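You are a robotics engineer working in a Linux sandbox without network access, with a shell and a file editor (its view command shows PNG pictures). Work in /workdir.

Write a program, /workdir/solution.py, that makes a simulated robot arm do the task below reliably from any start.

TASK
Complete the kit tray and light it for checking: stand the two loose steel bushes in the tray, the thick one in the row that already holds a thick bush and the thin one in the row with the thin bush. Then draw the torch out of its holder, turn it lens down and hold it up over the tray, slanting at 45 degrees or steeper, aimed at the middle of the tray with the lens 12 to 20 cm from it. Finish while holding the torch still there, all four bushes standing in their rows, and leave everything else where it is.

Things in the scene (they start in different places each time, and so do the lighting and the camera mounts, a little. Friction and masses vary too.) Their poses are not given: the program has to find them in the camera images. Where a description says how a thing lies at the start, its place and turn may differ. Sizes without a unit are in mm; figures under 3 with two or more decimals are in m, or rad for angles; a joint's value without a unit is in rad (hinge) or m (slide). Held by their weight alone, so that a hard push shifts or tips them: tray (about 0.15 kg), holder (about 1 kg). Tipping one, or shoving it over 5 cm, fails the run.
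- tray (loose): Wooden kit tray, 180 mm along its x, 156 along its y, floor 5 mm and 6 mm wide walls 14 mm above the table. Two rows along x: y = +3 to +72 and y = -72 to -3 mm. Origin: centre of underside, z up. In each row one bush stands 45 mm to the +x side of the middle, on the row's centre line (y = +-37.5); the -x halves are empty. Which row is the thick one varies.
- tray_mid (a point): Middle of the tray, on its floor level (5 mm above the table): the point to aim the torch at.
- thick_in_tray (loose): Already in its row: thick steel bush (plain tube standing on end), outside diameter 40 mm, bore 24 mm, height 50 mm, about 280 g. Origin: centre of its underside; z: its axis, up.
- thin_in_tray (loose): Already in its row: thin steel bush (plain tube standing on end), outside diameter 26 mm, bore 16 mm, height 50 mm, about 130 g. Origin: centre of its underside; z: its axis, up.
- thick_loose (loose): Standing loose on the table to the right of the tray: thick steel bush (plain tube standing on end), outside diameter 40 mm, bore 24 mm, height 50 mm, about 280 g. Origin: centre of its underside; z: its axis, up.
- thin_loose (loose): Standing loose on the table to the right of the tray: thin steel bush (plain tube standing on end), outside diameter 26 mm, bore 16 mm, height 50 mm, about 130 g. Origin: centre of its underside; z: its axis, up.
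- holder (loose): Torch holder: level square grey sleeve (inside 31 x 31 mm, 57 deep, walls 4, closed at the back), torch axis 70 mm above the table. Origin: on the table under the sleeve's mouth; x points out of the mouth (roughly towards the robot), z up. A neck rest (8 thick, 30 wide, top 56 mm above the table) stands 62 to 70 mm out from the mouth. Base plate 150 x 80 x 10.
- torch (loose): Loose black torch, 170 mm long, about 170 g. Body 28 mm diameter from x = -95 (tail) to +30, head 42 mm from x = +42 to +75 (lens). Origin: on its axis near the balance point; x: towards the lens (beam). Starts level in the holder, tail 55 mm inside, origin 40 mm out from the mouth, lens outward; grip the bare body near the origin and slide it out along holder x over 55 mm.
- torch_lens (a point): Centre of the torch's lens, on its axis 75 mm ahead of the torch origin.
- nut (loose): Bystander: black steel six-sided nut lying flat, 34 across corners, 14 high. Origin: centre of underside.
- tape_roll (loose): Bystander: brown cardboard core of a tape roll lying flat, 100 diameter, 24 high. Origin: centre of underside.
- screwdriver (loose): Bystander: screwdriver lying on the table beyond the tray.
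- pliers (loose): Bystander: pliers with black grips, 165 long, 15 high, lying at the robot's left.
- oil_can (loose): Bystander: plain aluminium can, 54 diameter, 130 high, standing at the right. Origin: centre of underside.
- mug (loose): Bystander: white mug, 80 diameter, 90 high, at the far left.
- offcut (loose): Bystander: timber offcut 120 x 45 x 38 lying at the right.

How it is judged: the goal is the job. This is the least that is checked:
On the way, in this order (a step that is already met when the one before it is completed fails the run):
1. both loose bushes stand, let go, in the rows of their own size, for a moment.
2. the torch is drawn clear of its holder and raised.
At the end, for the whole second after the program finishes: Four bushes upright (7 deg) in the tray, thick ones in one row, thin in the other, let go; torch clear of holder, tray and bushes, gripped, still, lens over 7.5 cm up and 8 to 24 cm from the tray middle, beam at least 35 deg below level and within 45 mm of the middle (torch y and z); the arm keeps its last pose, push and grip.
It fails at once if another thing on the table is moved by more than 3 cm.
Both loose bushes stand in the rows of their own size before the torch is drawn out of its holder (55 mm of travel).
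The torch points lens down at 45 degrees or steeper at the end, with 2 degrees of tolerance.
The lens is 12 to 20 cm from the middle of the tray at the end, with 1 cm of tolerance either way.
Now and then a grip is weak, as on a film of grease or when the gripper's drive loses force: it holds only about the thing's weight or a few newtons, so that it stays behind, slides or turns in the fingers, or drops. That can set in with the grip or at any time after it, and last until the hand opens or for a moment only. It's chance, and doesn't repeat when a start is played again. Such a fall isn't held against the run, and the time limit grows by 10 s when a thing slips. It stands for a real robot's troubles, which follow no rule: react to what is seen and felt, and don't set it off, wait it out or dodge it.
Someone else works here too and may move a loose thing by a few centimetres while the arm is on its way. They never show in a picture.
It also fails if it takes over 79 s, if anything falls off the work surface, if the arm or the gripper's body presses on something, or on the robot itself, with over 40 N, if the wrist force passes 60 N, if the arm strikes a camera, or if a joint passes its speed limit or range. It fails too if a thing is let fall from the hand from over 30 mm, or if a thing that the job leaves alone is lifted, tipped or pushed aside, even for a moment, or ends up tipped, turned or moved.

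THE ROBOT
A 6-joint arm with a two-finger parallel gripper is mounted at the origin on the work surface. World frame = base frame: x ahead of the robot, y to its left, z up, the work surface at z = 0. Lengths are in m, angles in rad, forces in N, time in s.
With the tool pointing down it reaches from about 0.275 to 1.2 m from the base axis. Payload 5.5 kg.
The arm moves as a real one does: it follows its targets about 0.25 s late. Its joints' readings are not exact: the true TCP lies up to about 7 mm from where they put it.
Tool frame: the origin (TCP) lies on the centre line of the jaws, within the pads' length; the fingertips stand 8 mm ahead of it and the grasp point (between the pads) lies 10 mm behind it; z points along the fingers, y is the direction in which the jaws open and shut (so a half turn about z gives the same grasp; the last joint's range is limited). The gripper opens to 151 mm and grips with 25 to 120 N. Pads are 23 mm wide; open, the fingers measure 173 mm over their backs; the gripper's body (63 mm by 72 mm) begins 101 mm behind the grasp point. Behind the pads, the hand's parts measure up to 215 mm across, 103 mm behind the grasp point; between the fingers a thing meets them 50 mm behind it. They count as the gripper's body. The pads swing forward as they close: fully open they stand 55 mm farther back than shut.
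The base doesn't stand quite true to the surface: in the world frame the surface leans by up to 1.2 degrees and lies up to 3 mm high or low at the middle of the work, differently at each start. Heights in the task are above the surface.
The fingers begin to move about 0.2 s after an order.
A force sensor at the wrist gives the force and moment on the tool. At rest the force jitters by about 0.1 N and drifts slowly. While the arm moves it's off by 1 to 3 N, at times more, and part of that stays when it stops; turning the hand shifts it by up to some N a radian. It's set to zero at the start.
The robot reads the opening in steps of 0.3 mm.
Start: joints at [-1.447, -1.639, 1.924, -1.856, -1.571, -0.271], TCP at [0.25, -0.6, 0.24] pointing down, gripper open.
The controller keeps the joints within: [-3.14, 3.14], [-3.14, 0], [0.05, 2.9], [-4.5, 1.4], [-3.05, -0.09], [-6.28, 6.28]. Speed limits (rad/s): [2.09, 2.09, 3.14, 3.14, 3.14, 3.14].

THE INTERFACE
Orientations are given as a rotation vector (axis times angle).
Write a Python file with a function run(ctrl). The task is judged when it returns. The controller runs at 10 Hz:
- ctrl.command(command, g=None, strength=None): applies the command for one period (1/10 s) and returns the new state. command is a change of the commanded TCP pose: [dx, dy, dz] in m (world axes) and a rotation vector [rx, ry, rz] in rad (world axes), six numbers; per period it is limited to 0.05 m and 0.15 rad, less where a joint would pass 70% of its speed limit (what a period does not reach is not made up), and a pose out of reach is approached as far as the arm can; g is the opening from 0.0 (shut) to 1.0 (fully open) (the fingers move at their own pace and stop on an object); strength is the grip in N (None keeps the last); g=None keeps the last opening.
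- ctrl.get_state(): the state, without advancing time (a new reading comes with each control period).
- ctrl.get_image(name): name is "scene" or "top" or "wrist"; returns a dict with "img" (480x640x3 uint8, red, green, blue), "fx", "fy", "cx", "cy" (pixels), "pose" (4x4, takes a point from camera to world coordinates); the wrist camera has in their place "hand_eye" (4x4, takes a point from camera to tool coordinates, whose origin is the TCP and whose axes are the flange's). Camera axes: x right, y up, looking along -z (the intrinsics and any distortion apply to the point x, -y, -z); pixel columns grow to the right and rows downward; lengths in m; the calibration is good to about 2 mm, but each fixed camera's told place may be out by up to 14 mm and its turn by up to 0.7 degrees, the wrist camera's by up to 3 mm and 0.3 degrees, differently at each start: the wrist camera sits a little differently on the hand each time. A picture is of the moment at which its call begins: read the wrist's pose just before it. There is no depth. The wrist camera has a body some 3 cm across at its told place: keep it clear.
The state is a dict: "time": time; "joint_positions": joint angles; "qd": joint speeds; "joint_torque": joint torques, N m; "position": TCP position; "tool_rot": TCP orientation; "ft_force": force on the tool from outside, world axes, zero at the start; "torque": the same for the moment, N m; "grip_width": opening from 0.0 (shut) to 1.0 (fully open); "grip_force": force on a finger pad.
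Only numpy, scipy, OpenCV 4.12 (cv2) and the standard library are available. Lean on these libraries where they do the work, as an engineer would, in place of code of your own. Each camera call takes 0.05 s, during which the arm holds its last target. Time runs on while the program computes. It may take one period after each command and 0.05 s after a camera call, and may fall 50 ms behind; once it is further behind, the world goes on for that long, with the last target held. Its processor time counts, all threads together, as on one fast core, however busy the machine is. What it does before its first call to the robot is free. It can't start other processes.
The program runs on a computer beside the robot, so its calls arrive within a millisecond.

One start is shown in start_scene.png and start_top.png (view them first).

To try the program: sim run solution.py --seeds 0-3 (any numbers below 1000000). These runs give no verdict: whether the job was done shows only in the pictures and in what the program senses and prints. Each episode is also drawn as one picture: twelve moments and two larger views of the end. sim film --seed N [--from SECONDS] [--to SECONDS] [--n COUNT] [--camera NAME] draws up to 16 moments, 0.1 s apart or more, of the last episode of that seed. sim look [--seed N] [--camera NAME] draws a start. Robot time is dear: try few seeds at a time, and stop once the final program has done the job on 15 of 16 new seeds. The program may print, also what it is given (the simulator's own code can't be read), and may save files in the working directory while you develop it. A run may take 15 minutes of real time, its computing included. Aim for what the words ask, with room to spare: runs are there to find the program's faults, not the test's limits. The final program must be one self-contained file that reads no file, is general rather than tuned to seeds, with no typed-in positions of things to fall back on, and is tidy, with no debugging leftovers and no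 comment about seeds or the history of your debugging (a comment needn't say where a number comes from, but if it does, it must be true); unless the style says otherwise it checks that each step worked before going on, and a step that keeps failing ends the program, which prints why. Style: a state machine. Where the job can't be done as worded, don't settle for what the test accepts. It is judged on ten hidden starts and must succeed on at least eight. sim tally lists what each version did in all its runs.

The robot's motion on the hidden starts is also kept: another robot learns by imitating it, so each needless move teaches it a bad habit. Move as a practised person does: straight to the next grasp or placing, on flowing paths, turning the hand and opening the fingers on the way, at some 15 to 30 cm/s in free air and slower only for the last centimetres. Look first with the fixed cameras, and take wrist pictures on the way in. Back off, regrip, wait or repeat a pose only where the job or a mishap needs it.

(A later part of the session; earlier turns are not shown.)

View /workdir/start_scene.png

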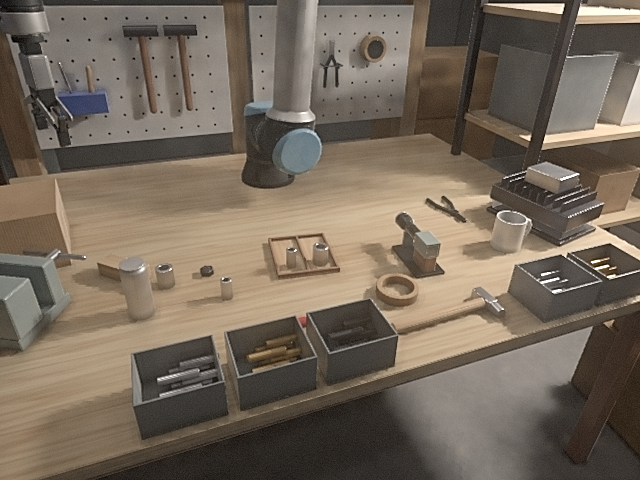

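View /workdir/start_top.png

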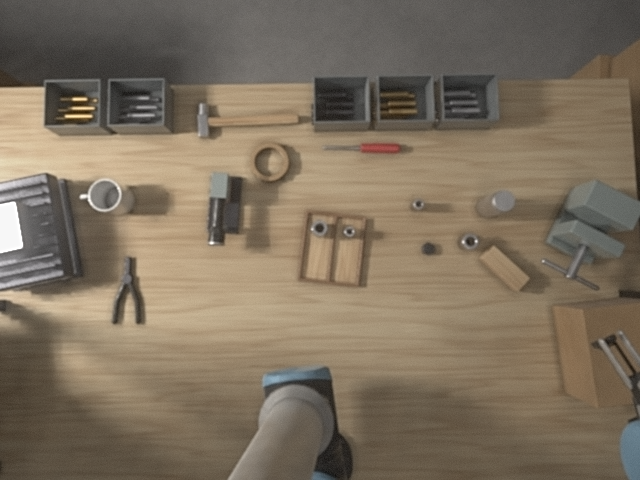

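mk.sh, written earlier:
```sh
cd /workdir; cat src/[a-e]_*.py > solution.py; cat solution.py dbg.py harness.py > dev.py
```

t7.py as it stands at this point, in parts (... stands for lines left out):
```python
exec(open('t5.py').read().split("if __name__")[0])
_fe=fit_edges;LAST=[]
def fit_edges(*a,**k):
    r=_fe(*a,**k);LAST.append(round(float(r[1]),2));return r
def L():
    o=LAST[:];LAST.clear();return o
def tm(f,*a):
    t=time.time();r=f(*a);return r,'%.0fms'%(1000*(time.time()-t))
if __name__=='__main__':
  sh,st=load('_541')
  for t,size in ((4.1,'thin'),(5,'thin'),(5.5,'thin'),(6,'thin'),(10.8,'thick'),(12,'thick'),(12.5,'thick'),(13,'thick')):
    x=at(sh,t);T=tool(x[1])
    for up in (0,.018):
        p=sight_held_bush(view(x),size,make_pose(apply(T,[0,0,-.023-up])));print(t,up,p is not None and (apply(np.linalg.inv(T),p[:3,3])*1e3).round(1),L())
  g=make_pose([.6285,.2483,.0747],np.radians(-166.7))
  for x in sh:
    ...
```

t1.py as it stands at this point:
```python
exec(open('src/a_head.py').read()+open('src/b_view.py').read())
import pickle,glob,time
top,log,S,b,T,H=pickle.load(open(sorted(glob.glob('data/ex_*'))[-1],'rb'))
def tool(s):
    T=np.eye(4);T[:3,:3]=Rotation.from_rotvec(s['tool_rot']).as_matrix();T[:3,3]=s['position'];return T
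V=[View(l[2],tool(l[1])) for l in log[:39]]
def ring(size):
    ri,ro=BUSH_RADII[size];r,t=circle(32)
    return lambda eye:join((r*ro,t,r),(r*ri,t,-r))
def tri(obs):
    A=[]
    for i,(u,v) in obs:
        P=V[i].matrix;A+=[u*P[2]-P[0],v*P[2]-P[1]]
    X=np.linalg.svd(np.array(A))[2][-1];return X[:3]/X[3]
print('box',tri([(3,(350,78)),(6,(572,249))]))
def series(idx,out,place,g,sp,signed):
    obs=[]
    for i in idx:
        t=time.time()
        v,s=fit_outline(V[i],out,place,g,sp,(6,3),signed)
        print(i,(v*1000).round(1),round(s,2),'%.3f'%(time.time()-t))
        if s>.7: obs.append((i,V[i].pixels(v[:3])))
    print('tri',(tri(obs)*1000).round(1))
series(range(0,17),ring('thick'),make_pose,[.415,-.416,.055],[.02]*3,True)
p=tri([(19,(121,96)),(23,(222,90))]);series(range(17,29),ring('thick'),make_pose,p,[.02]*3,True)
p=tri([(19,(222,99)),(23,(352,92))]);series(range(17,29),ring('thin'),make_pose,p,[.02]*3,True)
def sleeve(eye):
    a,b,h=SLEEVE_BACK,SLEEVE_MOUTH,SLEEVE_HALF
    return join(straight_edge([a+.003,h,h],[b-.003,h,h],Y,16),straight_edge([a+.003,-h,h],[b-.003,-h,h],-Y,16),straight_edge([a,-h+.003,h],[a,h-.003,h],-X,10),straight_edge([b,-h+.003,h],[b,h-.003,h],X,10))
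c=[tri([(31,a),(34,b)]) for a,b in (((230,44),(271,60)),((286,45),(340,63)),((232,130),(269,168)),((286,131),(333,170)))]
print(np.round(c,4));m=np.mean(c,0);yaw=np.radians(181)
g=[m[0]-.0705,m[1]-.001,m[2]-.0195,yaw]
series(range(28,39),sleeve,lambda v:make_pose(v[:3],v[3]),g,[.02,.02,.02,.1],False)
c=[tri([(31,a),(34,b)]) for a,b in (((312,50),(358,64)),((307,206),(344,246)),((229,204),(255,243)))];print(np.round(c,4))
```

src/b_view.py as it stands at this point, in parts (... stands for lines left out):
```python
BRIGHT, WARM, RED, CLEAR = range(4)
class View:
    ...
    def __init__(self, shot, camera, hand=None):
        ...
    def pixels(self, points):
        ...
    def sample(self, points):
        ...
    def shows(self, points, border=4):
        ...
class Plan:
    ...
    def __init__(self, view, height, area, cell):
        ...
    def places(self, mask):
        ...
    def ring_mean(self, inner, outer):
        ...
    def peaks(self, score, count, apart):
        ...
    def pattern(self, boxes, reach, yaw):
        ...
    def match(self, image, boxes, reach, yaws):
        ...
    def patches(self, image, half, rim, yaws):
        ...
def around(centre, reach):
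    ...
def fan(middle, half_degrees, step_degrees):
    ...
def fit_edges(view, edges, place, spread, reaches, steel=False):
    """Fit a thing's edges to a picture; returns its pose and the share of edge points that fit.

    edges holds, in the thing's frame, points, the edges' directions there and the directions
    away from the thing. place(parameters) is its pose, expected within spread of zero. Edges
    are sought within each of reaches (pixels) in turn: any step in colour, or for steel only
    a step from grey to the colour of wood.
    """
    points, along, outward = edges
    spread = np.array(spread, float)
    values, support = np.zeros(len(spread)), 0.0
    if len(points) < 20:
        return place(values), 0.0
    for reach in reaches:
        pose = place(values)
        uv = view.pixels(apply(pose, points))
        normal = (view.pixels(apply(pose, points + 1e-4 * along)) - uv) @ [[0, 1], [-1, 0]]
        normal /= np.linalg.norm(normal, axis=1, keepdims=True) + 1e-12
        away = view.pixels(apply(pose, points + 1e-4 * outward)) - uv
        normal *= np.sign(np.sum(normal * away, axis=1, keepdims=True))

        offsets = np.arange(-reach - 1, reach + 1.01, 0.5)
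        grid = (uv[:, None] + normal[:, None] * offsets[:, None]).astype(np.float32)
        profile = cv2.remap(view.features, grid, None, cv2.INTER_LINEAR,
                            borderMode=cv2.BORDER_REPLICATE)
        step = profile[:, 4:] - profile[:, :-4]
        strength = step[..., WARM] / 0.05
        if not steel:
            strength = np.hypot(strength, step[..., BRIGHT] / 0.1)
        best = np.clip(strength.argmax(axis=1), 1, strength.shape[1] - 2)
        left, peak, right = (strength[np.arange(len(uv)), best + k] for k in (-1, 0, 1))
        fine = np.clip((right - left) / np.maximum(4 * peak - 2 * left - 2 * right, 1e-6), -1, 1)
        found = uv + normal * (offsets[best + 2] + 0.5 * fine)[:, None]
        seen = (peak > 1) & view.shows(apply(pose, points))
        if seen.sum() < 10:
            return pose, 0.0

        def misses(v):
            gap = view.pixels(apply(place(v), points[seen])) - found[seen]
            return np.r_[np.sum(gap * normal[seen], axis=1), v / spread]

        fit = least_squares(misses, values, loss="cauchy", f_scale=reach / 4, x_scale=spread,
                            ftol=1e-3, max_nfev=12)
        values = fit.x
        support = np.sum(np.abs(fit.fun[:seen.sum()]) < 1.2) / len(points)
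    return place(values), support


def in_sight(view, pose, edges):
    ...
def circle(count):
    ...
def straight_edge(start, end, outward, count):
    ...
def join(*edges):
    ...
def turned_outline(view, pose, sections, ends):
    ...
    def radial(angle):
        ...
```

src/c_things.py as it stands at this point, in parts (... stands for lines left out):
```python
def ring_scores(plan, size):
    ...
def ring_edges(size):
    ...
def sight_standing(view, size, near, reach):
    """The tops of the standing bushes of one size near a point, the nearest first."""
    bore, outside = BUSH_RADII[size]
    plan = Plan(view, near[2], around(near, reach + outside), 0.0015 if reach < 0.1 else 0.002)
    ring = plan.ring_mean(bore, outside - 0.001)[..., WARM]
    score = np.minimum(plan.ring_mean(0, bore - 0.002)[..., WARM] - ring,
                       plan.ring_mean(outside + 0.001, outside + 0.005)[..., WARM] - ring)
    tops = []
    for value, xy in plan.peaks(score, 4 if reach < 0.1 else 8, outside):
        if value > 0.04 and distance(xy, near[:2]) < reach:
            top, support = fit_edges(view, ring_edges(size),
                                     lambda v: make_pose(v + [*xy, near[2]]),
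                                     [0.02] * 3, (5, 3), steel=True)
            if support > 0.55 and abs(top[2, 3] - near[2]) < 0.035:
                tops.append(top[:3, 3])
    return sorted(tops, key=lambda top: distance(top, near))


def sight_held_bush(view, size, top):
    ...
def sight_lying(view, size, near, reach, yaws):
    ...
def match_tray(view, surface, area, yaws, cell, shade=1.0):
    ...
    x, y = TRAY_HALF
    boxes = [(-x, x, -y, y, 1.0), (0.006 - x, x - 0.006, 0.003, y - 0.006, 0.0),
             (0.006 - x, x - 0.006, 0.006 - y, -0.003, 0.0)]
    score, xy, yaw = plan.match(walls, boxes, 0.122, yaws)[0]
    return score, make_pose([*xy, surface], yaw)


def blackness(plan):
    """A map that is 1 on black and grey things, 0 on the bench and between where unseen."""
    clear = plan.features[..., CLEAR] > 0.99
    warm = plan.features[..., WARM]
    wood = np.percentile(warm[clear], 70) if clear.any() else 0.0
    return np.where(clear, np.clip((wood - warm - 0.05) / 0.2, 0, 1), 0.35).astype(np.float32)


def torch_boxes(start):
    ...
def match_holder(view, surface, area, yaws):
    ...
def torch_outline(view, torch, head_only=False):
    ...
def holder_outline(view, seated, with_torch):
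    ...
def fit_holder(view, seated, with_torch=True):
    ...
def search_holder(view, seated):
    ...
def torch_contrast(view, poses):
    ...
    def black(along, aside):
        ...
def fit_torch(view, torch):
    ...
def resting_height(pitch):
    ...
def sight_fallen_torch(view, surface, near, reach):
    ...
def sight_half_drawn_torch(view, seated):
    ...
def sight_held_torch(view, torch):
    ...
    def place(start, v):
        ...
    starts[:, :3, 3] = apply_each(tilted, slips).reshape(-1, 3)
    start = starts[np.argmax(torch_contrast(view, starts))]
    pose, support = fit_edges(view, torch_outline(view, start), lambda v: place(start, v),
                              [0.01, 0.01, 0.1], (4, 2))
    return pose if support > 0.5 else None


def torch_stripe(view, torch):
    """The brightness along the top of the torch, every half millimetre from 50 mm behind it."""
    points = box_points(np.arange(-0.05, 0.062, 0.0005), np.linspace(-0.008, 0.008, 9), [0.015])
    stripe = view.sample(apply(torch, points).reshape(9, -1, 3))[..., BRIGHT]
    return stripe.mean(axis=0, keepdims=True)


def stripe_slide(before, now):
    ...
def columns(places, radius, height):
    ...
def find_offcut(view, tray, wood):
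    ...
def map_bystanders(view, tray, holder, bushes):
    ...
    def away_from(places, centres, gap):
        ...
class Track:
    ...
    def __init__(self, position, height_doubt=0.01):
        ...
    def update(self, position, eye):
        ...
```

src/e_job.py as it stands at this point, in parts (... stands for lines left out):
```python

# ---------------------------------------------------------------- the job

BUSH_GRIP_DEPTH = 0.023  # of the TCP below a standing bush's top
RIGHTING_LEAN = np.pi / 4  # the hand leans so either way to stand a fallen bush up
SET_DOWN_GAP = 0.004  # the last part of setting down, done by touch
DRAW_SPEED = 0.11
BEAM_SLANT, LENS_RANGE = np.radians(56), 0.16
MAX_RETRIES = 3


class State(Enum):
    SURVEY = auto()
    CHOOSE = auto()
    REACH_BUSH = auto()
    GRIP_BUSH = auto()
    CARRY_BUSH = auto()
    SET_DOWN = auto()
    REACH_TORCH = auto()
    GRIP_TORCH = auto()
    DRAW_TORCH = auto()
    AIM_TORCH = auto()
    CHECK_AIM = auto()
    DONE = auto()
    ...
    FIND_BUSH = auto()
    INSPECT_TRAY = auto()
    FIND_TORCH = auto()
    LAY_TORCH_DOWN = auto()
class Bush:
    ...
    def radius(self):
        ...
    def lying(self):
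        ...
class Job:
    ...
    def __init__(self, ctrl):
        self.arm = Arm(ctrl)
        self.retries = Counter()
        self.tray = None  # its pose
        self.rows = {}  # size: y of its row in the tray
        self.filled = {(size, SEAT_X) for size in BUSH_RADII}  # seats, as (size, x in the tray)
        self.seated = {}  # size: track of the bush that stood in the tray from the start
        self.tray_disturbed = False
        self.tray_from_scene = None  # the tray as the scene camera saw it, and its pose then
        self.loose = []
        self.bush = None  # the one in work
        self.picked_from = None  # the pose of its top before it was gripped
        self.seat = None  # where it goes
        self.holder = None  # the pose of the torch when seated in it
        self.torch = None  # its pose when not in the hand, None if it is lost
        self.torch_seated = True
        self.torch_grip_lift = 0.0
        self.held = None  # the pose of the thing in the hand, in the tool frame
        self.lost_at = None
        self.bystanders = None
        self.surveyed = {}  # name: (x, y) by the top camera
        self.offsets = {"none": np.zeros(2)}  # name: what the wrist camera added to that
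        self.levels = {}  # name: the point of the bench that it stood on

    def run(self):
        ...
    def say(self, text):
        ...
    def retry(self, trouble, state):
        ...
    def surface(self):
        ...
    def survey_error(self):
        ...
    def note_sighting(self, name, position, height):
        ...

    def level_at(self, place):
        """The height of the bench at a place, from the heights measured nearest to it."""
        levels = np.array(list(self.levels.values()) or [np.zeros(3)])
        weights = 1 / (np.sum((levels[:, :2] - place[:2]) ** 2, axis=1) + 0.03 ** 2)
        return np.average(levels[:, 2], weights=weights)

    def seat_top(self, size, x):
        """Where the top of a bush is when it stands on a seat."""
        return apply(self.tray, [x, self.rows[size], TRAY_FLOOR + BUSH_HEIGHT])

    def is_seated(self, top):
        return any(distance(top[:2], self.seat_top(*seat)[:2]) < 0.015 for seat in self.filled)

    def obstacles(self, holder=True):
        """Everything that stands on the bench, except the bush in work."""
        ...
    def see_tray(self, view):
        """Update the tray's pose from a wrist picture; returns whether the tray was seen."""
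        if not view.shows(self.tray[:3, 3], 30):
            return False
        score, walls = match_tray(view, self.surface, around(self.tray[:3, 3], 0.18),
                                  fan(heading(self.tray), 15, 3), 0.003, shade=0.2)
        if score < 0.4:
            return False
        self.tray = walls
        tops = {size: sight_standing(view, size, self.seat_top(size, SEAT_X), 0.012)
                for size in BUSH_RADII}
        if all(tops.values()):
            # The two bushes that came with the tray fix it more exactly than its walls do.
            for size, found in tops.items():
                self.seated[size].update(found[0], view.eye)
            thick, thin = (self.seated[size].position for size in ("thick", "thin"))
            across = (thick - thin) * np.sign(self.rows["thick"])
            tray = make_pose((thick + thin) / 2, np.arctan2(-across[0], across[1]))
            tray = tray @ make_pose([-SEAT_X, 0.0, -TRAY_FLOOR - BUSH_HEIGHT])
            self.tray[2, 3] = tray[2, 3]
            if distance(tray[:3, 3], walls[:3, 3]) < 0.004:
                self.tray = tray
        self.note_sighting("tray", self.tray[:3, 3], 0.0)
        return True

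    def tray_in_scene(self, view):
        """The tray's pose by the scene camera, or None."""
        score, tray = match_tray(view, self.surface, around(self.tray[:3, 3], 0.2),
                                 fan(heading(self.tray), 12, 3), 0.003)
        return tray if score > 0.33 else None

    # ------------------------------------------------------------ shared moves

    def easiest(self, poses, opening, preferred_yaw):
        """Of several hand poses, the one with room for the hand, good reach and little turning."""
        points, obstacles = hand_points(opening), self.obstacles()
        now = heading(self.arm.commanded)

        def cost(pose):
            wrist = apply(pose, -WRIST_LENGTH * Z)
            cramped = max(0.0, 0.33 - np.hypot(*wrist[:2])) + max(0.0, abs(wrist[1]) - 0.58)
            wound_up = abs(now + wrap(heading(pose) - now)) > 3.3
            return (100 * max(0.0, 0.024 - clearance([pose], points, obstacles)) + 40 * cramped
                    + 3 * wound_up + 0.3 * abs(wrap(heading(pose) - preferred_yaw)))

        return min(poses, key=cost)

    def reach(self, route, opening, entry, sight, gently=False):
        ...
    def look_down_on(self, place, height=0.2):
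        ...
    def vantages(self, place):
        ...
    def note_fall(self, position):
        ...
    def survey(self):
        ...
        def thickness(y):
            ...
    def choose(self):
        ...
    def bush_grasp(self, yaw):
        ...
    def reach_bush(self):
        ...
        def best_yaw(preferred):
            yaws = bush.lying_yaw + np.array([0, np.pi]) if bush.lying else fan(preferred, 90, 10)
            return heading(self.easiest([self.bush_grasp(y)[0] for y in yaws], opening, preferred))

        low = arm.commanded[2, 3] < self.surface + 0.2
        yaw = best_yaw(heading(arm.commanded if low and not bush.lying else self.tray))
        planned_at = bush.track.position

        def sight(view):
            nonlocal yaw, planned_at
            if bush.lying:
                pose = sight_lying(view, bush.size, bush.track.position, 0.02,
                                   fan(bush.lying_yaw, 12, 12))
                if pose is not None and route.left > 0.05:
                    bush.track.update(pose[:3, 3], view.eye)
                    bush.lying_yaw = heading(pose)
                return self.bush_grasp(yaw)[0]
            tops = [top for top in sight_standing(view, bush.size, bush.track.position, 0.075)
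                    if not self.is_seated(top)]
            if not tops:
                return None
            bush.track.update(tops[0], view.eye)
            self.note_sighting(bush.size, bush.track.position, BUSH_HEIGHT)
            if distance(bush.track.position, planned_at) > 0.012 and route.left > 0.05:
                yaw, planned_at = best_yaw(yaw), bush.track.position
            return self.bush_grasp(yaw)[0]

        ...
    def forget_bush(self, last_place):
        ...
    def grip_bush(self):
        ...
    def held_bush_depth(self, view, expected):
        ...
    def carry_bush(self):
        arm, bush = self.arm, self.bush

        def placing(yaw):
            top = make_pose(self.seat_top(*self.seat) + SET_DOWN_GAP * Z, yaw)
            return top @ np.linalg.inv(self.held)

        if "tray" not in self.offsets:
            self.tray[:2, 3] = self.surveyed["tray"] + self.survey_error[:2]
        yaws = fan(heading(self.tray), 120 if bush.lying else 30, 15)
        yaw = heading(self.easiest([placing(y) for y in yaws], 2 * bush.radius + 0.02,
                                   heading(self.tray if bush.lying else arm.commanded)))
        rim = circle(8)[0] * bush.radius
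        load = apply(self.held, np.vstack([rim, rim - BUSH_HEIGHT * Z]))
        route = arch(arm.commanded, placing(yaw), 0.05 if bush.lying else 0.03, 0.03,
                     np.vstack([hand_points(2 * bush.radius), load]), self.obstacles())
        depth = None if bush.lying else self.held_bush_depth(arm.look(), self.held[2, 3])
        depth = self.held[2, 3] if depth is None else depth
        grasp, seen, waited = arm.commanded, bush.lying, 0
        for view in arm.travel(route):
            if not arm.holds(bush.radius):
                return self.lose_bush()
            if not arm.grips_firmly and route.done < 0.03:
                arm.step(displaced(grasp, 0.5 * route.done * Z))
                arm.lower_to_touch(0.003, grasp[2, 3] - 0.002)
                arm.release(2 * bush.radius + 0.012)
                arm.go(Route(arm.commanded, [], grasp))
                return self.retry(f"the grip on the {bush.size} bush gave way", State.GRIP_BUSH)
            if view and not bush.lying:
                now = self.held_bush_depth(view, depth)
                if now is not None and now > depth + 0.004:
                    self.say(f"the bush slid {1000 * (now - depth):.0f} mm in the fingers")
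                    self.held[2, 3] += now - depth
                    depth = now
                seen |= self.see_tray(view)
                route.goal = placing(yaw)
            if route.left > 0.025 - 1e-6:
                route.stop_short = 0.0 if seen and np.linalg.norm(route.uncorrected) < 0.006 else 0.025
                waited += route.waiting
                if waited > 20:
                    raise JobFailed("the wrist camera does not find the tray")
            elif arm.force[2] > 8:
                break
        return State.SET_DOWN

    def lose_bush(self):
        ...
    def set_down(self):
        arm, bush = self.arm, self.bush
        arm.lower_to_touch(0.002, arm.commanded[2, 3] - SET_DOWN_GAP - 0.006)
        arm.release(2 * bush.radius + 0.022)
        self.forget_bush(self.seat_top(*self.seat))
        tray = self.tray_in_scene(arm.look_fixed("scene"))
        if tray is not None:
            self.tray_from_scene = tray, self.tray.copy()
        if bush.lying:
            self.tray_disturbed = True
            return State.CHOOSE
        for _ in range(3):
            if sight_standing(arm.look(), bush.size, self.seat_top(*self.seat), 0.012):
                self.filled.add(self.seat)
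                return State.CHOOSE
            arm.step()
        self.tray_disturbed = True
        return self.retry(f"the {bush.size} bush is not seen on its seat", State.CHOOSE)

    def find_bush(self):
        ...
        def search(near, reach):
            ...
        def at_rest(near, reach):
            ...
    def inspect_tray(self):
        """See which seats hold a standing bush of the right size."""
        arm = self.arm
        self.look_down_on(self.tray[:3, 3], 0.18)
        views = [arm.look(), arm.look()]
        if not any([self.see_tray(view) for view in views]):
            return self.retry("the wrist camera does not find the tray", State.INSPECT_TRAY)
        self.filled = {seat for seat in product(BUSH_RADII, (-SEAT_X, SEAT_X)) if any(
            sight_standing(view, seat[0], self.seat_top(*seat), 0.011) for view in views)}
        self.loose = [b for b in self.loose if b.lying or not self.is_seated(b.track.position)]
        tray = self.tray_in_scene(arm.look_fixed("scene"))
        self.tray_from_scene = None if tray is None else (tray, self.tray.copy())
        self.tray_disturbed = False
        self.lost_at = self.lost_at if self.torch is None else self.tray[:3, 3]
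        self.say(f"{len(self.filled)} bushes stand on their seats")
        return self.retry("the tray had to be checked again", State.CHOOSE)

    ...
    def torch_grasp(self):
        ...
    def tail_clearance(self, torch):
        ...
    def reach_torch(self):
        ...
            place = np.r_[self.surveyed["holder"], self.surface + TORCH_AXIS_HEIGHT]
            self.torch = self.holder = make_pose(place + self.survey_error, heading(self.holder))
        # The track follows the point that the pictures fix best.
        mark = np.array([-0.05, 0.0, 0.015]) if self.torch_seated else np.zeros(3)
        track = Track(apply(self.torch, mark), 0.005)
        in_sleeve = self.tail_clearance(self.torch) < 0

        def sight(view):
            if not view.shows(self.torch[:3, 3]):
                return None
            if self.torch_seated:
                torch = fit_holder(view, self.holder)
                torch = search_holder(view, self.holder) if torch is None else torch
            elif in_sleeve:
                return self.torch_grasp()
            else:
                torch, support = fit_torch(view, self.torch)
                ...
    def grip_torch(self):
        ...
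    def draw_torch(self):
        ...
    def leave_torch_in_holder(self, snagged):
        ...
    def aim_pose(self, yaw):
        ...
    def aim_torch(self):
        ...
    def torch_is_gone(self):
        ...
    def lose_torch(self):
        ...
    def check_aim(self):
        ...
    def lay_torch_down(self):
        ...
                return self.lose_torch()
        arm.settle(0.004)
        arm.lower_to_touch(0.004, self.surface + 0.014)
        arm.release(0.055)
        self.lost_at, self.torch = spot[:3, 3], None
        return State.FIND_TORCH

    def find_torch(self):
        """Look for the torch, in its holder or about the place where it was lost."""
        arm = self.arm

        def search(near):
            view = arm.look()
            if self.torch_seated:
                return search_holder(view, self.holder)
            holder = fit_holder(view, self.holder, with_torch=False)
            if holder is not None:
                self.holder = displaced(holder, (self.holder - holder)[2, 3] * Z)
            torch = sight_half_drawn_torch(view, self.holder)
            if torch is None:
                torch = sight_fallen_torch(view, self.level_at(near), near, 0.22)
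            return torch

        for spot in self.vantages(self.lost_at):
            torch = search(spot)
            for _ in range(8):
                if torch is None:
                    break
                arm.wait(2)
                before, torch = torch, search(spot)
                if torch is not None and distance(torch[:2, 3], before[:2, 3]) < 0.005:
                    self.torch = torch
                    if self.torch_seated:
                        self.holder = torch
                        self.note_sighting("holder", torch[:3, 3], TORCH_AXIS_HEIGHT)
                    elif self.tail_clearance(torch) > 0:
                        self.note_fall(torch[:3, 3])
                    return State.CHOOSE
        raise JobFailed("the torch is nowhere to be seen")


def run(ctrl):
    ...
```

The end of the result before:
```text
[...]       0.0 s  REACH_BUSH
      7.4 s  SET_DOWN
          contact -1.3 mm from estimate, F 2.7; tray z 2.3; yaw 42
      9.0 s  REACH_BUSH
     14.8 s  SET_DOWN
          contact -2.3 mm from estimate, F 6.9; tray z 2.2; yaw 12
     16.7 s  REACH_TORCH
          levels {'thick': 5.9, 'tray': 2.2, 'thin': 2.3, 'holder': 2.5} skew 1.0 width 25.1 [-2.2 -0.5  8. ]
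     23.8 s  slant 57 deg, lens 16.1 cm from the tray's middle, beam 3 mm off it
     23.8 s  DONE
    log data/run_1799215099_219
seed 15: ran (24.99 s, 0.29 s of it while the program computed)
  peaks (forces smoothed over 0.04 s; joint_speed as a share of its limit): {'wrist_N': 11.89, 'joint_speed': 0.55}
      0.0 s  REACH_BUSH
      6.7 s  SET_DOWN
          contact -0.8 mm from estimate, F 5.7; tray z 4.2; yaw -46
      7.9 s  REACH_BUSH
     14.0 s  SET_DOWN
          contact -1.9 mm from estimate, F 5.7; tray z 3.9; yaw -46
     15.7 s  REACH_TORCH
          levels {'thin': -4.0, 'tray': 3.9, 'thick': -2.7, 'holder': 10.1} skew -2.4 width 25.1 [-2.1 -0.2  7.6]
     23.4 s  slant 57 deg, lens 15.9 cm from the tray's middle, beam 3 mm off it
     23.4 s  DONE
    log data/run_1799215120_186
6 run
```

```bash
cd /workdir; sim film --seed 12 --from 19.5 --to 27 --n 16 --camera scene
```

View /workdir/pics/film_27_12.png

```text
picture: /workdir/pics/part_0_12.png
```

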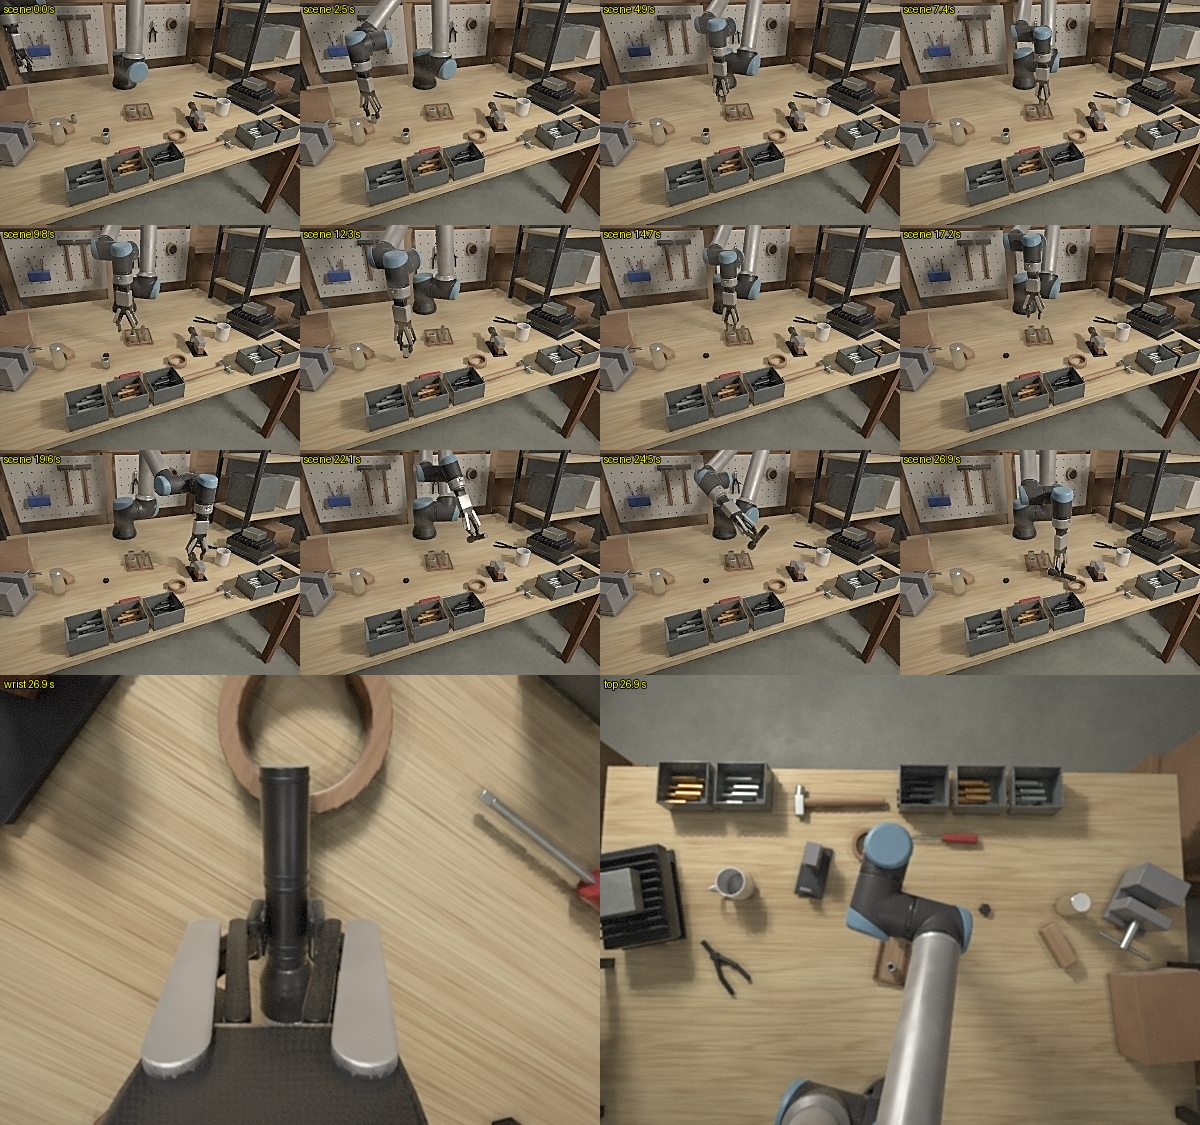

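```bash
cd /workdir; cat > stop.py <<'E'

class Job(Job):
    def check_aim(self):
        self.arm.settle(0.001); self.arm.look(); self.arm.look_fixed('scene')
        print('REF',self.tray_from_scene and [t[:3,3].round(4) for t in self.tray_from_scene], self.held.round(4).tolist(), self.tray.round(4).tolist())
        return State.DONE
E
cat solution.py dbg.py stop.py harness.py > dev2.py; sim run dev2.py --seeds 12 | grep "REF\|log\|contact"
```

```text
          contact -5.0 mm from estimate, F -1.0; tray z 7.5; yaw -42
          contact -4.7 mm from estimate, F 4.7; tray z 7.5; yaw -41
    REF [array([0.4907, 0.0205, 0.0075]), array([ 0.4327, -0.0375,  0.0075])] [[-1.0, -0.0008, -0.0, -0.0001], [-0.0008, 1.0, 0.0, -0.0001], [-0.0, -0.0, -1.0, -0.0001], [0.0, 0.0, 0.0, 1.0]] [[0.9808, 0.1952, 0.0, 0.4327], [-0.1952, 0.9808, -0.0, -0.0375], [-0.0, 0.0, 1.0, 0.0075], [0.0, 0.0, 0.0, 1.0]]
    log data/run_1799215207_885
```

```bash
cd /workdir; cat > t9.py <<'E'
exec(open('t7.py').read().split("\nif __name__")[0])
sh,st=load('207_885')
tray=make_pose([.4327,-.0375,.0075],-.196)
ims=[]
for x in sh:
    if x[0]=='scene':
        for shade in (1,.3):
            s,T=match_tray(view(x),.0075,around(tray[:3,3],.2),fan(-.196,12,3),.003,shade);print(round(x[1]['time'],1),shade,round(s,2),ypr(T))
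        ims.append(cv2.resize(x[2]['img'][130:370,170:490],None,fx=2,fy=2))
    if x[0]=='wrist' and (4.5<x[1]['time']<6.2 or 12.8<x[1]['time']<14.5):
        v=view(x);s,T=match_tray(v,.0075,around(tray[:3,3],.18),fan(-.196,15,3),.003,.2);L()
        tops=[sight_standing(v,z,apply(T,[.045,y,.055]),.012) for z in BUSH_RADII for y in (-.0375,.0375)]
        print(round(x[1]['time'],2),round(s,2),ypr(T),[(1000*t[0]).round() for t in tops if t],L())
sheet(ims[:3]+[lab(at(sh,t)) for t in (5.2,5.7,6,13.3,13.7,14.2)])
E
python3 t9.py
```

View /workdir/z.png

```text
4.57 0.35 [432.7 -43.5   7.5 -11.2   0. ] [array([473., -86.,  65.])] [0.66, 0.14, 0.39]
4.82 0.34 [432.7 -40.5   7.5 -11.2   0. ] [array([473., -85.,  64.])] [0.84, 0.53, 0.28]
5.07 0.42 [432.7 -40.5   7.5 -11.2   0. ] [array([473., -83.,  62.])] [0.91, 0.27]
5.32 0.47 [432.7 -37.5   7.5 -11.2   0. ] [array([473., -83.,  62.]), array([487., -12.,  68.])] [0.78, 0.31, 0.78]
5.57 0.48 [435.7 -37.5   7.5 -11.2   0. ] [array([473., -83.,  61.]), array([487., -10.,  64.])] [0.73, 0.27, 0.81]
5.82 0.48 [435.7 -37.5   7.5 -11.2   0. ] [array([473., -83.,  63.]), array([487.,  -9.,  63.])] [0.7, 0.25, 0.92]
8.2 1 0.37 [475.7 -48.5   7.5 -11.2   0. ]
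8.2 0.3 0.36 [475.7 -48.5   7.5 -11.2   0. ]
12.92 0.15 [489.7   1.5   7.5  -5.2   0. ] [] []
13.17 0.39 [432.7 -40.5   7.5 -11.2   0. ] [] [0.55, 0.14, 0.36, 0.19]
13.42 0.42 [432.7 -37.5   7.5 -11.2   0. ] [array([473., -83.,  62.])] [0.86, 0.28]
13.67 0.46 [432.7 -37.5   7.5 -11.2   0. ] [array([473., -83.,  62.])] [0.95, 0.31]
13.92 0.45 [432.7 -37.5   7.5 -11.2   0. ] [array([473., -83.,  63.])] [0.86, 0.3]
16.2 1 0.38 [490.7  20.5   7.5 -11.2   0. ]
16.2 0.3 0.4 [490.7  20.5   7.5 -11.2   0. ]
23.2 1 0.41 [475.7 -48.5   7.5 -11.2   0. ]
23.2 0.3 0.42 [475.7 -48.5   7.5 -11.2   0. ]
23.3 1 0.41 [475.7 -51.5   7.5 -11.2   0. ]
23.3 0.3 0.42 [475.7 -51.5   7.5 -11.2   0. ]
```

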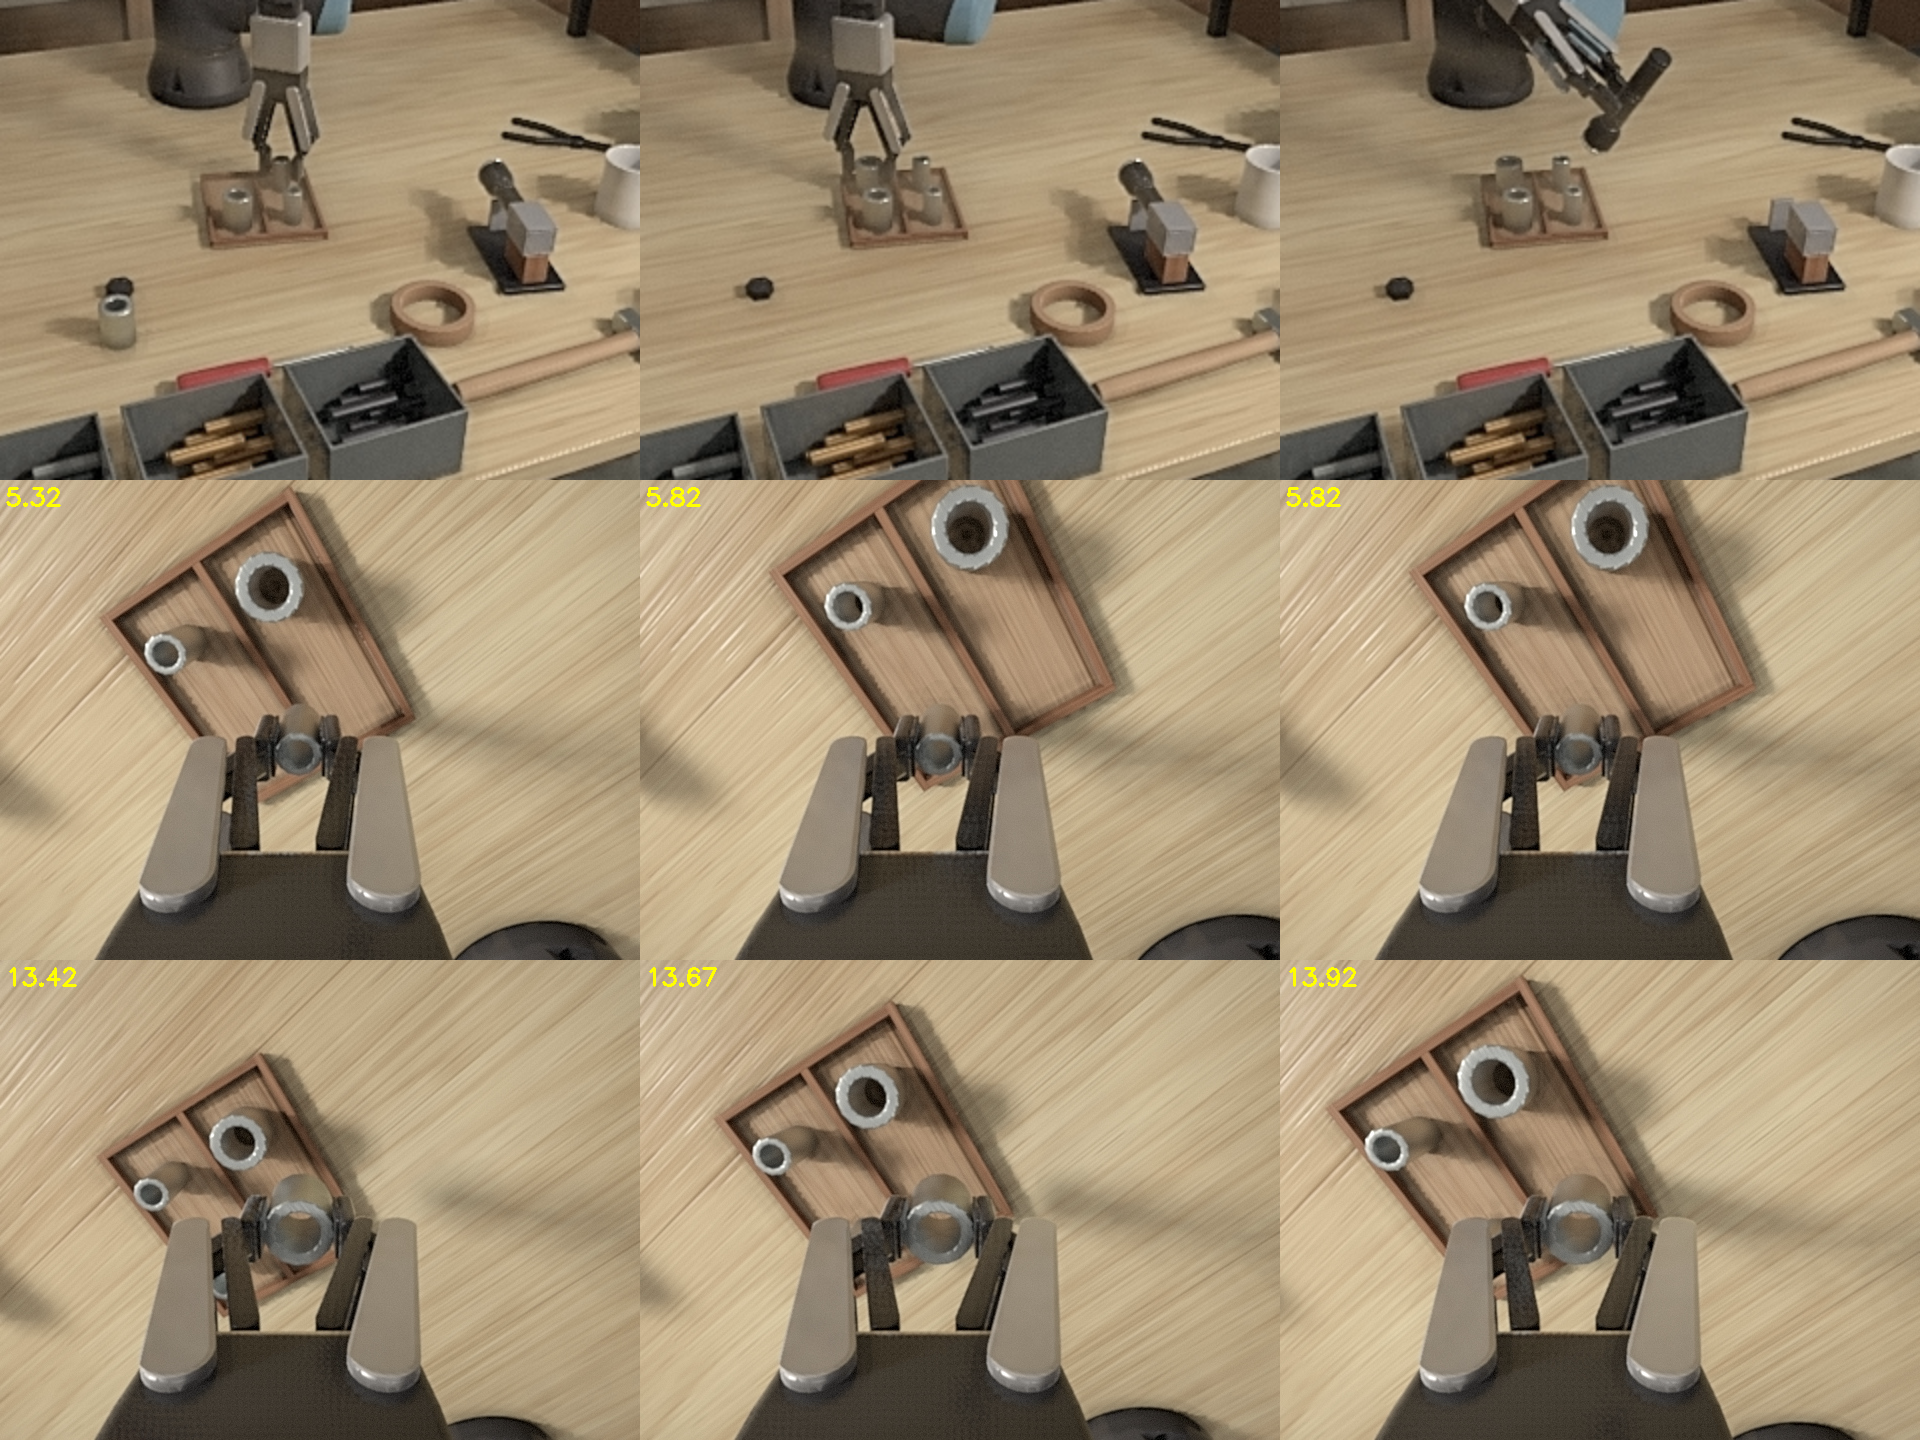

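```bash
cd /workdir; python3 - <<'E'
s=open('src/b_view.py').read()
s=s.replace('''        if not steel:
            strength = np.hypot(strength, step[..., BRIGHT] / 0.1)
''','''        if steel:
            strength = np.maximum(strength, -step[..., BRIGHT] / 0.2)
        else:
            strength = np.hypot(strength, step[..., BRIGHT] / 0.1)
''').replace("a step from grey to the colour of wood.","a step from bright grey to something warmer or darker.")
open('src/b_view.py','w').write(s)
s=open('src/c_things.py').read()
s=s.replace('''    ring = plan.ring_mean(bore, outside - 0.001)[..., WARM]
    score = np.minimum(plan.ring_mean(0, bore - 0.002)[..., WARM] - ring,
                       plan.ring_mean(outside + 0.001, outside + 0.005)[..., WARM] - ring)
''','''    ring = plan.ring_mean(bore, outside - 0.001)
    hole = plan.ring_mean(0, bore - 0.002) - ring
    beside = plan.ring_mean(outside + 0.001, outside + 0.005) - ring
    score = np.minimum(hole[..., WARM] - 0.25 * hole[..., BRIGHT], beside[..., WARM])
''')
s=s.replace('''def blackness(''','''def tray_shift(before, now, tray):
    """How far the tray has been moved between two pictures of one fixed camera."""
    def texture(view, reach):
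        features = Plan(view, tray[2, 3] + TRAY_WALL, around(tray[:3, 3], reach), 0.003).features
        image = features[..., :CLEAR] * np.float32([1, 2, 4])
        return image - cv2.GaussianBlur(image, (0, 0), 6)

    scores = cv2.matchTemplate(texture(now, 0.18), texture(before, 0.12), cv2.TM_CCOEFF_NORMED)
    _, best, _, at = cv2.minMaxLoc(scores)
    middle = len(scores) // 2
    unmoved = scores[middle - 2:middle + 3, middle - 2:middle + 3].max()
    return np.r_[0.003 * (np.array(at) - middle), 0.0] * (best > max(0.5, unmoved + 0.15))


def blackness(''')
s=s.replace('''def torch_stripe(''','''def tail_is_at(view, torch):
    """Whether a wrist picture shows the end of the held torch's tail where it should be."""
    end = straight_edge([TORCH_TAIL, -0.01, 0.012], [TORCH_TAIL, 0.01, 0.012], -X, 20)
    pose, support = fit_edges(view, end, lambda v: torch @ make_pose(v[0] * X, v[1]),
                              [0.01, 0.1], (8, 3))
    return support > 0.7 and distance(pose[:3, 3], torch[:3, 3]) < 0.004


def torch_stripe(''')
open('src/c_things.py','w').write(s)

s=open('src/e_job.py').read()
a=s.index("        if score < 0.4:\n            return False"); b=s.index("    # ------------------------------------------------------------ shared moves")
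s=s[:a]+'''        if score < 0.25:
            return False
        tops = {size: sight_standing(view, size, self.seat_top(size, SEAT_X, walls), 0.012)
                for size in BUSH_RADII}
        seen = [size for size in tops if tops[size]]
        if not seen and score < 0.42:
            return False
        # The bushes that came with the tray give its height, and the two together its place.
        self.tray = walls
        for size in seen:
            self.seated[size].update(tops[size][0], view.eye)
        thick, thin = self.seated["thick"], self.seated["thin"]
        height = np.average([thick.position[2], thin.position[2]],
                            weights=[1 / thick.covariance[2, 2], 1 / thin.covariance[2, 2]])
        self.tray[2, 3] = height - TRAY_FLOOR - BUSH_HEIGHT
        across = (thick.position - thin.position) * np.sign(self.rows["thick"])
        tray = make_pose([*(thick.position + thin.position)[:2] / 2, self.surface],
                         np.arctan2(-across[0], across[1])) @ make_pose(-SEAT_X * X)
        if len(seen) == 2 and distance(tray[:3, 3], self.tray[:3, 3]) < 0.006:
            self.tray = tray
        self.note_sighting("tray", self.tray[:3, 3], 0.0)
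        return True

    def scene_error(self, at):
        """What the scene camera adds to places near a pose, in that pose's upright plane.

        It is what the camera added to the tray, which the wrist camera had just measured.
        """
        view, tray = self.tray_picture
        score, seen = match_tray(view, tray[2, 3], around(tray[:3, 3], 0.19),
                                 fan(heading(tray), 6, 3), 0.003)
        ray, normal, error = at[:3, 3] - view.eye, at[:3, 1], (seen - tray)[:3, 3]
        error = error - ray * (error @ normal) / (ray @ normal)
        return error * (score > 0.3 and np.linalg.norm(error) < 0.04)

'''+s[b:]
s=s.replace('''    def seat_top(self, size, x):
        """Where the top of a bush is when it stands on a seat."""
        return apply(self.tray, [x, self.rows[size], TRAY_FLOOR + BUSH_HEIGHT])
''','''    def seat_top(self, size, x, tray=None):
        """Where the top of a bush is when it stands on a seat."""
        tray = self.tray if tray is None else tray
        return apply(tray, [x, self.rows[size], TRAY_FLOOR + BUSH_HEIGHT])
''')
s=s.replace("        self.tray_from_scene = None  # the tray as the scene camera saw it, and its pose then\n","        self.tray_picture = None  # the scene camera's view of the full tray, and its pose then\n")
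s=s.replace('''        tray = self.tray_in_scene(arm.look_fixed("scene"))
        if tray is not None:
            self.tray_from_scene = tray, self.tray.copy()
''','').replace('''        tray = self.tray_in_scene(arm.look_fixed("scene"))
        self.tray_from_scene = None if tray is None else (tray, self.tray.copy())
''','''        self.tray_picture = arm.look_fixed("scene"), self.tray.copy()
''')
s=s.replace('''        def sight(view):
            if not view.shows(self.torch[:3, 3]):
''','''        def sight(view):
            if self.tray_picture is None and route.left < 0.5 * route.length:
                self.tray_picture = arm.look_fixed("scene"), self.tray.copy()
            if not view.shows(self.torch[:3, 3]):
''')
s=s.replace("                self.filled.add(self.seat)\n","                self.filled.add(self.seat)\n                self.tray_picture = None\n")
a=s.index("    def check_aim("); b=s.index("    def find_torch(")
s=s[:a]+'''    def measure_slipped_torch(self, seen):
        """Take the torch's place in the fingers from its pose as the scene camera saw it."""
        held = np.linalg.inv(self.arm.pose) @ displaced(seen, -self.scene_error(seen))
        # However it has slid and turned, its axis still passes between the pads.
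        aside = held[:3, 3] @ held[:3, 2]
        self.held = displaced(held, (np.clip(aside, -0.008, 0.008) - aside) * held[:3, 2])

    def check_aim(self):
        """See that the torch sits still in the hand and shines where it should."""
        arm = self.arm
        arm.settle(0.001)
        scene = arm.look_fixed("scene")
        picture, tray = self.tray_picture
        self.tray = displaced(tray, tray_shift(picture, scene, tray))
        expected = arm.pose @ self.held
        seen = sight_held_torch(scene, expected)
        turned = seen is not None and np.linalg.norm(turn_between(expected, seen)) > np.radians(4)
        if turned or not tail_is_at(arm.look(), expected):
            arm.wait(4)
            before, seen = seen, sight_held_torch(arm.look_fixed("scene"), expected)
            if self.torch_is_gone():
                return self.lose_torch()
            if before is None or seen is None:
                return self.retry("the torch is not seen in the hand", State.LAY_TORCH_DOWN)
            if max(distance(apply(before, x * X), apply(seen, x * X)) for x in (-0.09, 0.07)) > 0.004:
                return self.retry("the torch creeps in the fingers", State.LAY_TORCH_DOWN)
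            self.measure_slipped_torch(seen)
        if self.torch_is_gone():
            return self.lose_torch()
        if not arm.grips_firmly:
            return self.retry("the grip on the torch is weak", State.LAY_TORCH_DOWN)

        torch = arm.pose @ self.held
        middle = apply(np.linalg.inv(torch), apply(self.tray, TRAY_FLOOR * Z)) - TORCH_LENS * X
        slant, span, miss = np.arcsin(-torch[2, 0]), np.linalg.norm(middle), np.hypot(*middle[1:])
        self.say(f"slant {np.degrees(slant):.0f} deg, lens {100 * span:.1f} cm from the tray's "
                 f"middle, beam {1000 * miss:.0f} mm off it")
        if abs(slant - BEAM_SLANT) < np.radians(5) and abs(span - LENS_RANGE) < 0.018 and miss < 0.02:
            return State.DONE
        goal = self.aim_pose(heading(torch))
        if goal[2, 2] > -np.cos(np.radians(78)):
            return self.retry("the torch has turned too far in the fingers", State.LAY_TORCH_DOWN)
        arm.go(Route(arm.commanded, [], goal))
        return self.retry("the aim had to be corrected", State.CHECK_AIM)

    def lay_torch_down(self):
        """Put a badly held torch on the free bench in front of the robot, to take it up afresh."""
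        arm = self.arm
        tray = apply(self.tray, box_points([-0.06, 0, 0.06], [-0.05, 0.05], [0.0]))
        obstacles = np.vstack([self.obstacles(), columns(tray[:, :2], 0.04, 0.055)])
        footprint = box_points(np.linspace(-0.12, 0.12, 9), [-0.035, 0.035], [0.0])
        here, yaw = arm.commanded[:3, 3], heading(arm.commanded)
        places = product(np.arange(0.22, 0.47, 0.03), np.arange(-0.3, 0.45, 0.04))
        spots = [hand_pose([x, y, self.surface], yaw) for x, y in places if np.hypot(x, y) > 0.33]
        spot = min(spots, key=lambda pose: distance(pose[:2, 3], here[:2])
                   + 30 * max(0.0, 0.03 - clearance([pose], footprint, obstacles)))
        # A torch that has turned in the fingers hangs lower, and touches with one end first.
        ends = apply(self.held, np.outer([TORCH_TAIL, TORCH_LENS], X))
        level = self.level_at(spot[:3, 3])
        spot[2, 3] = level + max(ends[:, 2].max(), 0.0) + TORCH_HEAD_RADIUS + 0.03
        route = Route(arm.commanded, [[*spot[:2, 3], max(here[2], spot[2, 3] + 0.1)],
                                      spot[:3, 3] + 0.05 * Z], spot, 0.0, 0.06)
        while not route.finished and arm.force[2] < 8:
            route.speed_limit = CRUISE if route.left > 0.08 else 0.05
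            arm.advance(route)
            if self.torch_is_gone():
                return self.lose_torch()
        arm.lower_to_touch(0.004, level + 0.014)
        arm.release(0.055)
        self.lost_at, self.torch = spot[:3, 3], None
        return State.FIND_TORCH

'''+s[b:]
s=s.replace("def easiest(self, poses, opening, preferred_yaw):","def easiest(self, poses, opening, preferred_yaw, room=0.024):").replace("max(0.0, 0.024 - clearance([pose]","max(0.0, room - clearance([pose]")
s=s.replace("heading(self.tray if bush.lying else arm.commanded)))","heading(self.tray if bush.lying else arm.commanded), room=0.012))")
s=s.replace("arm.lower_to_touch(0.002, arm","arm.lower_to_touch(0.0028, arm").replace("SET_DOWN_GAP = 0.004","SET_DOWN_GAP = 0.003")
open('src/e_job.py','w').write(s)
E
sh mk.sh; python3 t9.py | cut -c1-170; cat > t10.py <<'E'
exec(open('t7.py').read().split("\nif __name__")[0])
top,log,S,b,T,H=pickle.load(open(sorted(glob.glob('data/ex_*'))[-1],'rb'))
for size,p,idx in (('thick',[.4152,-.4162,.0571],range(2,17,2)),('thick',[.5359,.0522,.0622],range(19,29,2)),('thin',[.530,-.0233,.0624],range(19,29,2))):
    print(size,p,[float(round(1000*t[2],1)) for i in idx for t in sight_standing(view(log[i]),size,np.array(p),.02)],L())
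held=np.diag([-1.,1,-1,1])
for f in sorted(glob.glob('data/run_*.0.pkl'))[3:]:
    sh,st=load(f[9:-6]);x=sh[-1];v=view(x);P=tool(x[1])@held
    sc=[s for s in sh if s[0]=='scene']
    print(f,[bool(tail_is_at(v,P@make_pose(d*X))) for d in (0,.008,-.008,.02,-.02,.04,-.04)],L(),tray_shift(view(sc[1]),view(sc[-1]),make_pose([.49,0,0])))
E
python3 t10.py
```

```text
4.57 0.35 [432.7 -43.5   7.5 -11.2   0. ] [array([473., -87.,  65.]), array([488., -10.,  60.])] [0.97, 0.19, 0.67, 0.55, 0.89]
4.82 0.34 [432.7 -40.5   7.5 -11.2   0. ] [array([473., -86.,  66.]), array([487., -13.,  64.])] [1.0, 0.2, 0.66, 0.34, 0.81]
5.07 0.42 [432.7 -40.5   7.5 -11.2   0. ] [array([473., -84.,  65.]), array([487., -14.,  68.])] [0.97, 0.23, 0.34, 1.0]
5.32 0.47 [432.7 -37.5   7.5 -11.2   0. ] [array([473., -83.,  64.]), array([486., -12.,  69.])] [0.8, 0.33, 0.95]
5.57 0.48 [435.7 -37.5   7.5 -11.2   0. ] [array([473., -83.,  63.]), array([487., -10.,  67.])] [0.73, 0.25, 0.95]
5.82 0.48 [435.7 -37.5   7.5 -11.2   0. ] [array([473., -83.,  65.]), array([487., -10.,  65.])] [0.78, 0.33, 0.94]
8.2 1 0.37 [475.7 -48.5   7.5 -11.2   0. ]
8.2 0.3 0.36 [475.7 -48.5   7.5 -11.2   0. ]
12.92 0.15 [489.7   1.5   7.5  -5.2   0. ] [] []
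13.17 0.39 [432.7 -40.5   7.5 -11.2   0. ] [array([474., -85.,  67.])] [0.59, 0.42]
13.42 0.42 [432.7 -37.5   7.5 -11.2   0. ] [array([473., -83.,  65.]), array([487., -14.,  69.])] [0.92, 0.33, 0.98]
13.67 0.46 [432.7 -37.5   7.5 -11.2   0. ] [array([472., -83.,  64.]), array([486., -13.,  68.])] [0.94, 0.22, 0.33, 1.0]
13.92 0.45 [432.7 -37.5   7.5 -11.2   0. ] [array([472., -84.,  64.]), array([486., -13.,  68.])] [0.91, 0.23, 0.3, 1.0]
16.2 1 0.38 [490.7  20.5   7.5 -11.2   0. ]
16.2 0.3 0.4 [490.7  20.5   7.5 -11.2   0. ]
23.2 1 0.41 [475.7 -48.5   7.5 -11.2   0. ]
23.2 0.3 0.42 [475.7 -48.5   7.5 -11.2   0. ]
23.3 1 0.41 [475.7 -51.5   7.5 -11.2   0. ]
23.3 0.3 0.42 [475.7 -51.5   7.5 -11.2   0. ]
thick [0.4152, -0.4162, 0.0571] [60.8, 62.4, 60.4, 59.2, 59.5, 57.6, 60.4, 60.1] [1.0, 1.0, 1.0, 1.0, 0.89, 0.69, 0.98, 1.0]
thick [0.5359, 0.0522, 0.0622] [68.3, 65.2, 65.3, 65.8, 61.6] [0.91, 0.89, 0.91, 0.91, 0.89]
thin [0.53, -0.0233, 0.0624] [64.6, 60.6, 60.9, 57.8, 59.7] [0.97, 0.23, 0.12, 0.94, 0.19, 0.11, 0.09, 0.88, 0.2, 0.17, 0.12, 0.84, 0.22, 0.2, 0.25, 0.98, 0.22, 0.2, 0.22]
data/run_1799214866_924.0.pkl [True, True, False, False, False, False, False] [0.9, 0.75, 0.0, 0.35, 0.5, 0.45, 0.0] [0. 0. 0.]
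data/run_1799214869_863.0.pkl [False, True, False, False, False, False, False] [0.55, 0.75, 0.6, 0.35, 0.0, 0.0, 0.0] [0. 0. 0.]
data/run_1799214883_866.0.pkl [True, True, False, False, False, False, False] [0.95, 0.75, 0.0, 0.25, 0.0, 0.4, 0.0] [0. 0. 0.]
data/run_1799214885_947.0.pkl [True, False, False, False, False, False, False] [0.95, 0.55, 0.55, 0.45, 0.45, 0.6, 0.0] [0. 0. 0.]
data/run_1799215052_510.0.pkl [True, True, False, False, False, False, False] [1.0, 0.85, 0.45, 0.55, 0.4, 0.0, 0.0] [0. 0. 0.]
data/run_1799215067_840.0.pkl [True, True, False, False, False, False, False] [1.0, 0.85, 0.0, 0.35, 0.3, 0.0, 0.0] [0. 0. 0.]
data/run_1799215079_946.0.pkl [True, False, False, False, False, False, False] [0.95, 0.5, 0.4, 0.35, 0.55, 0.5, 0.0] [0. 0. 0.]
data/run_1799215099_219.0.pkl [True, False, False, False, False, False, False] [0.9, 0.65, 0.0, 0.0, 0.55, 0.0, 0.0] [0. 0. 0.]
data/run_1799215120_186.0.pkl [True, False, False, False, False, False, False] [1.0, 0.6, 0.45, 0.4, 0.25, 0.0, 0.0] [0. 0. 0.]
data/run_1799215207_885.0.pkl [True, True, False, False, False, False, False] [1.0, 0.8, 0.0, 0.35, 0.0, 0.0, 0.0] [0. 0. 0.]
```

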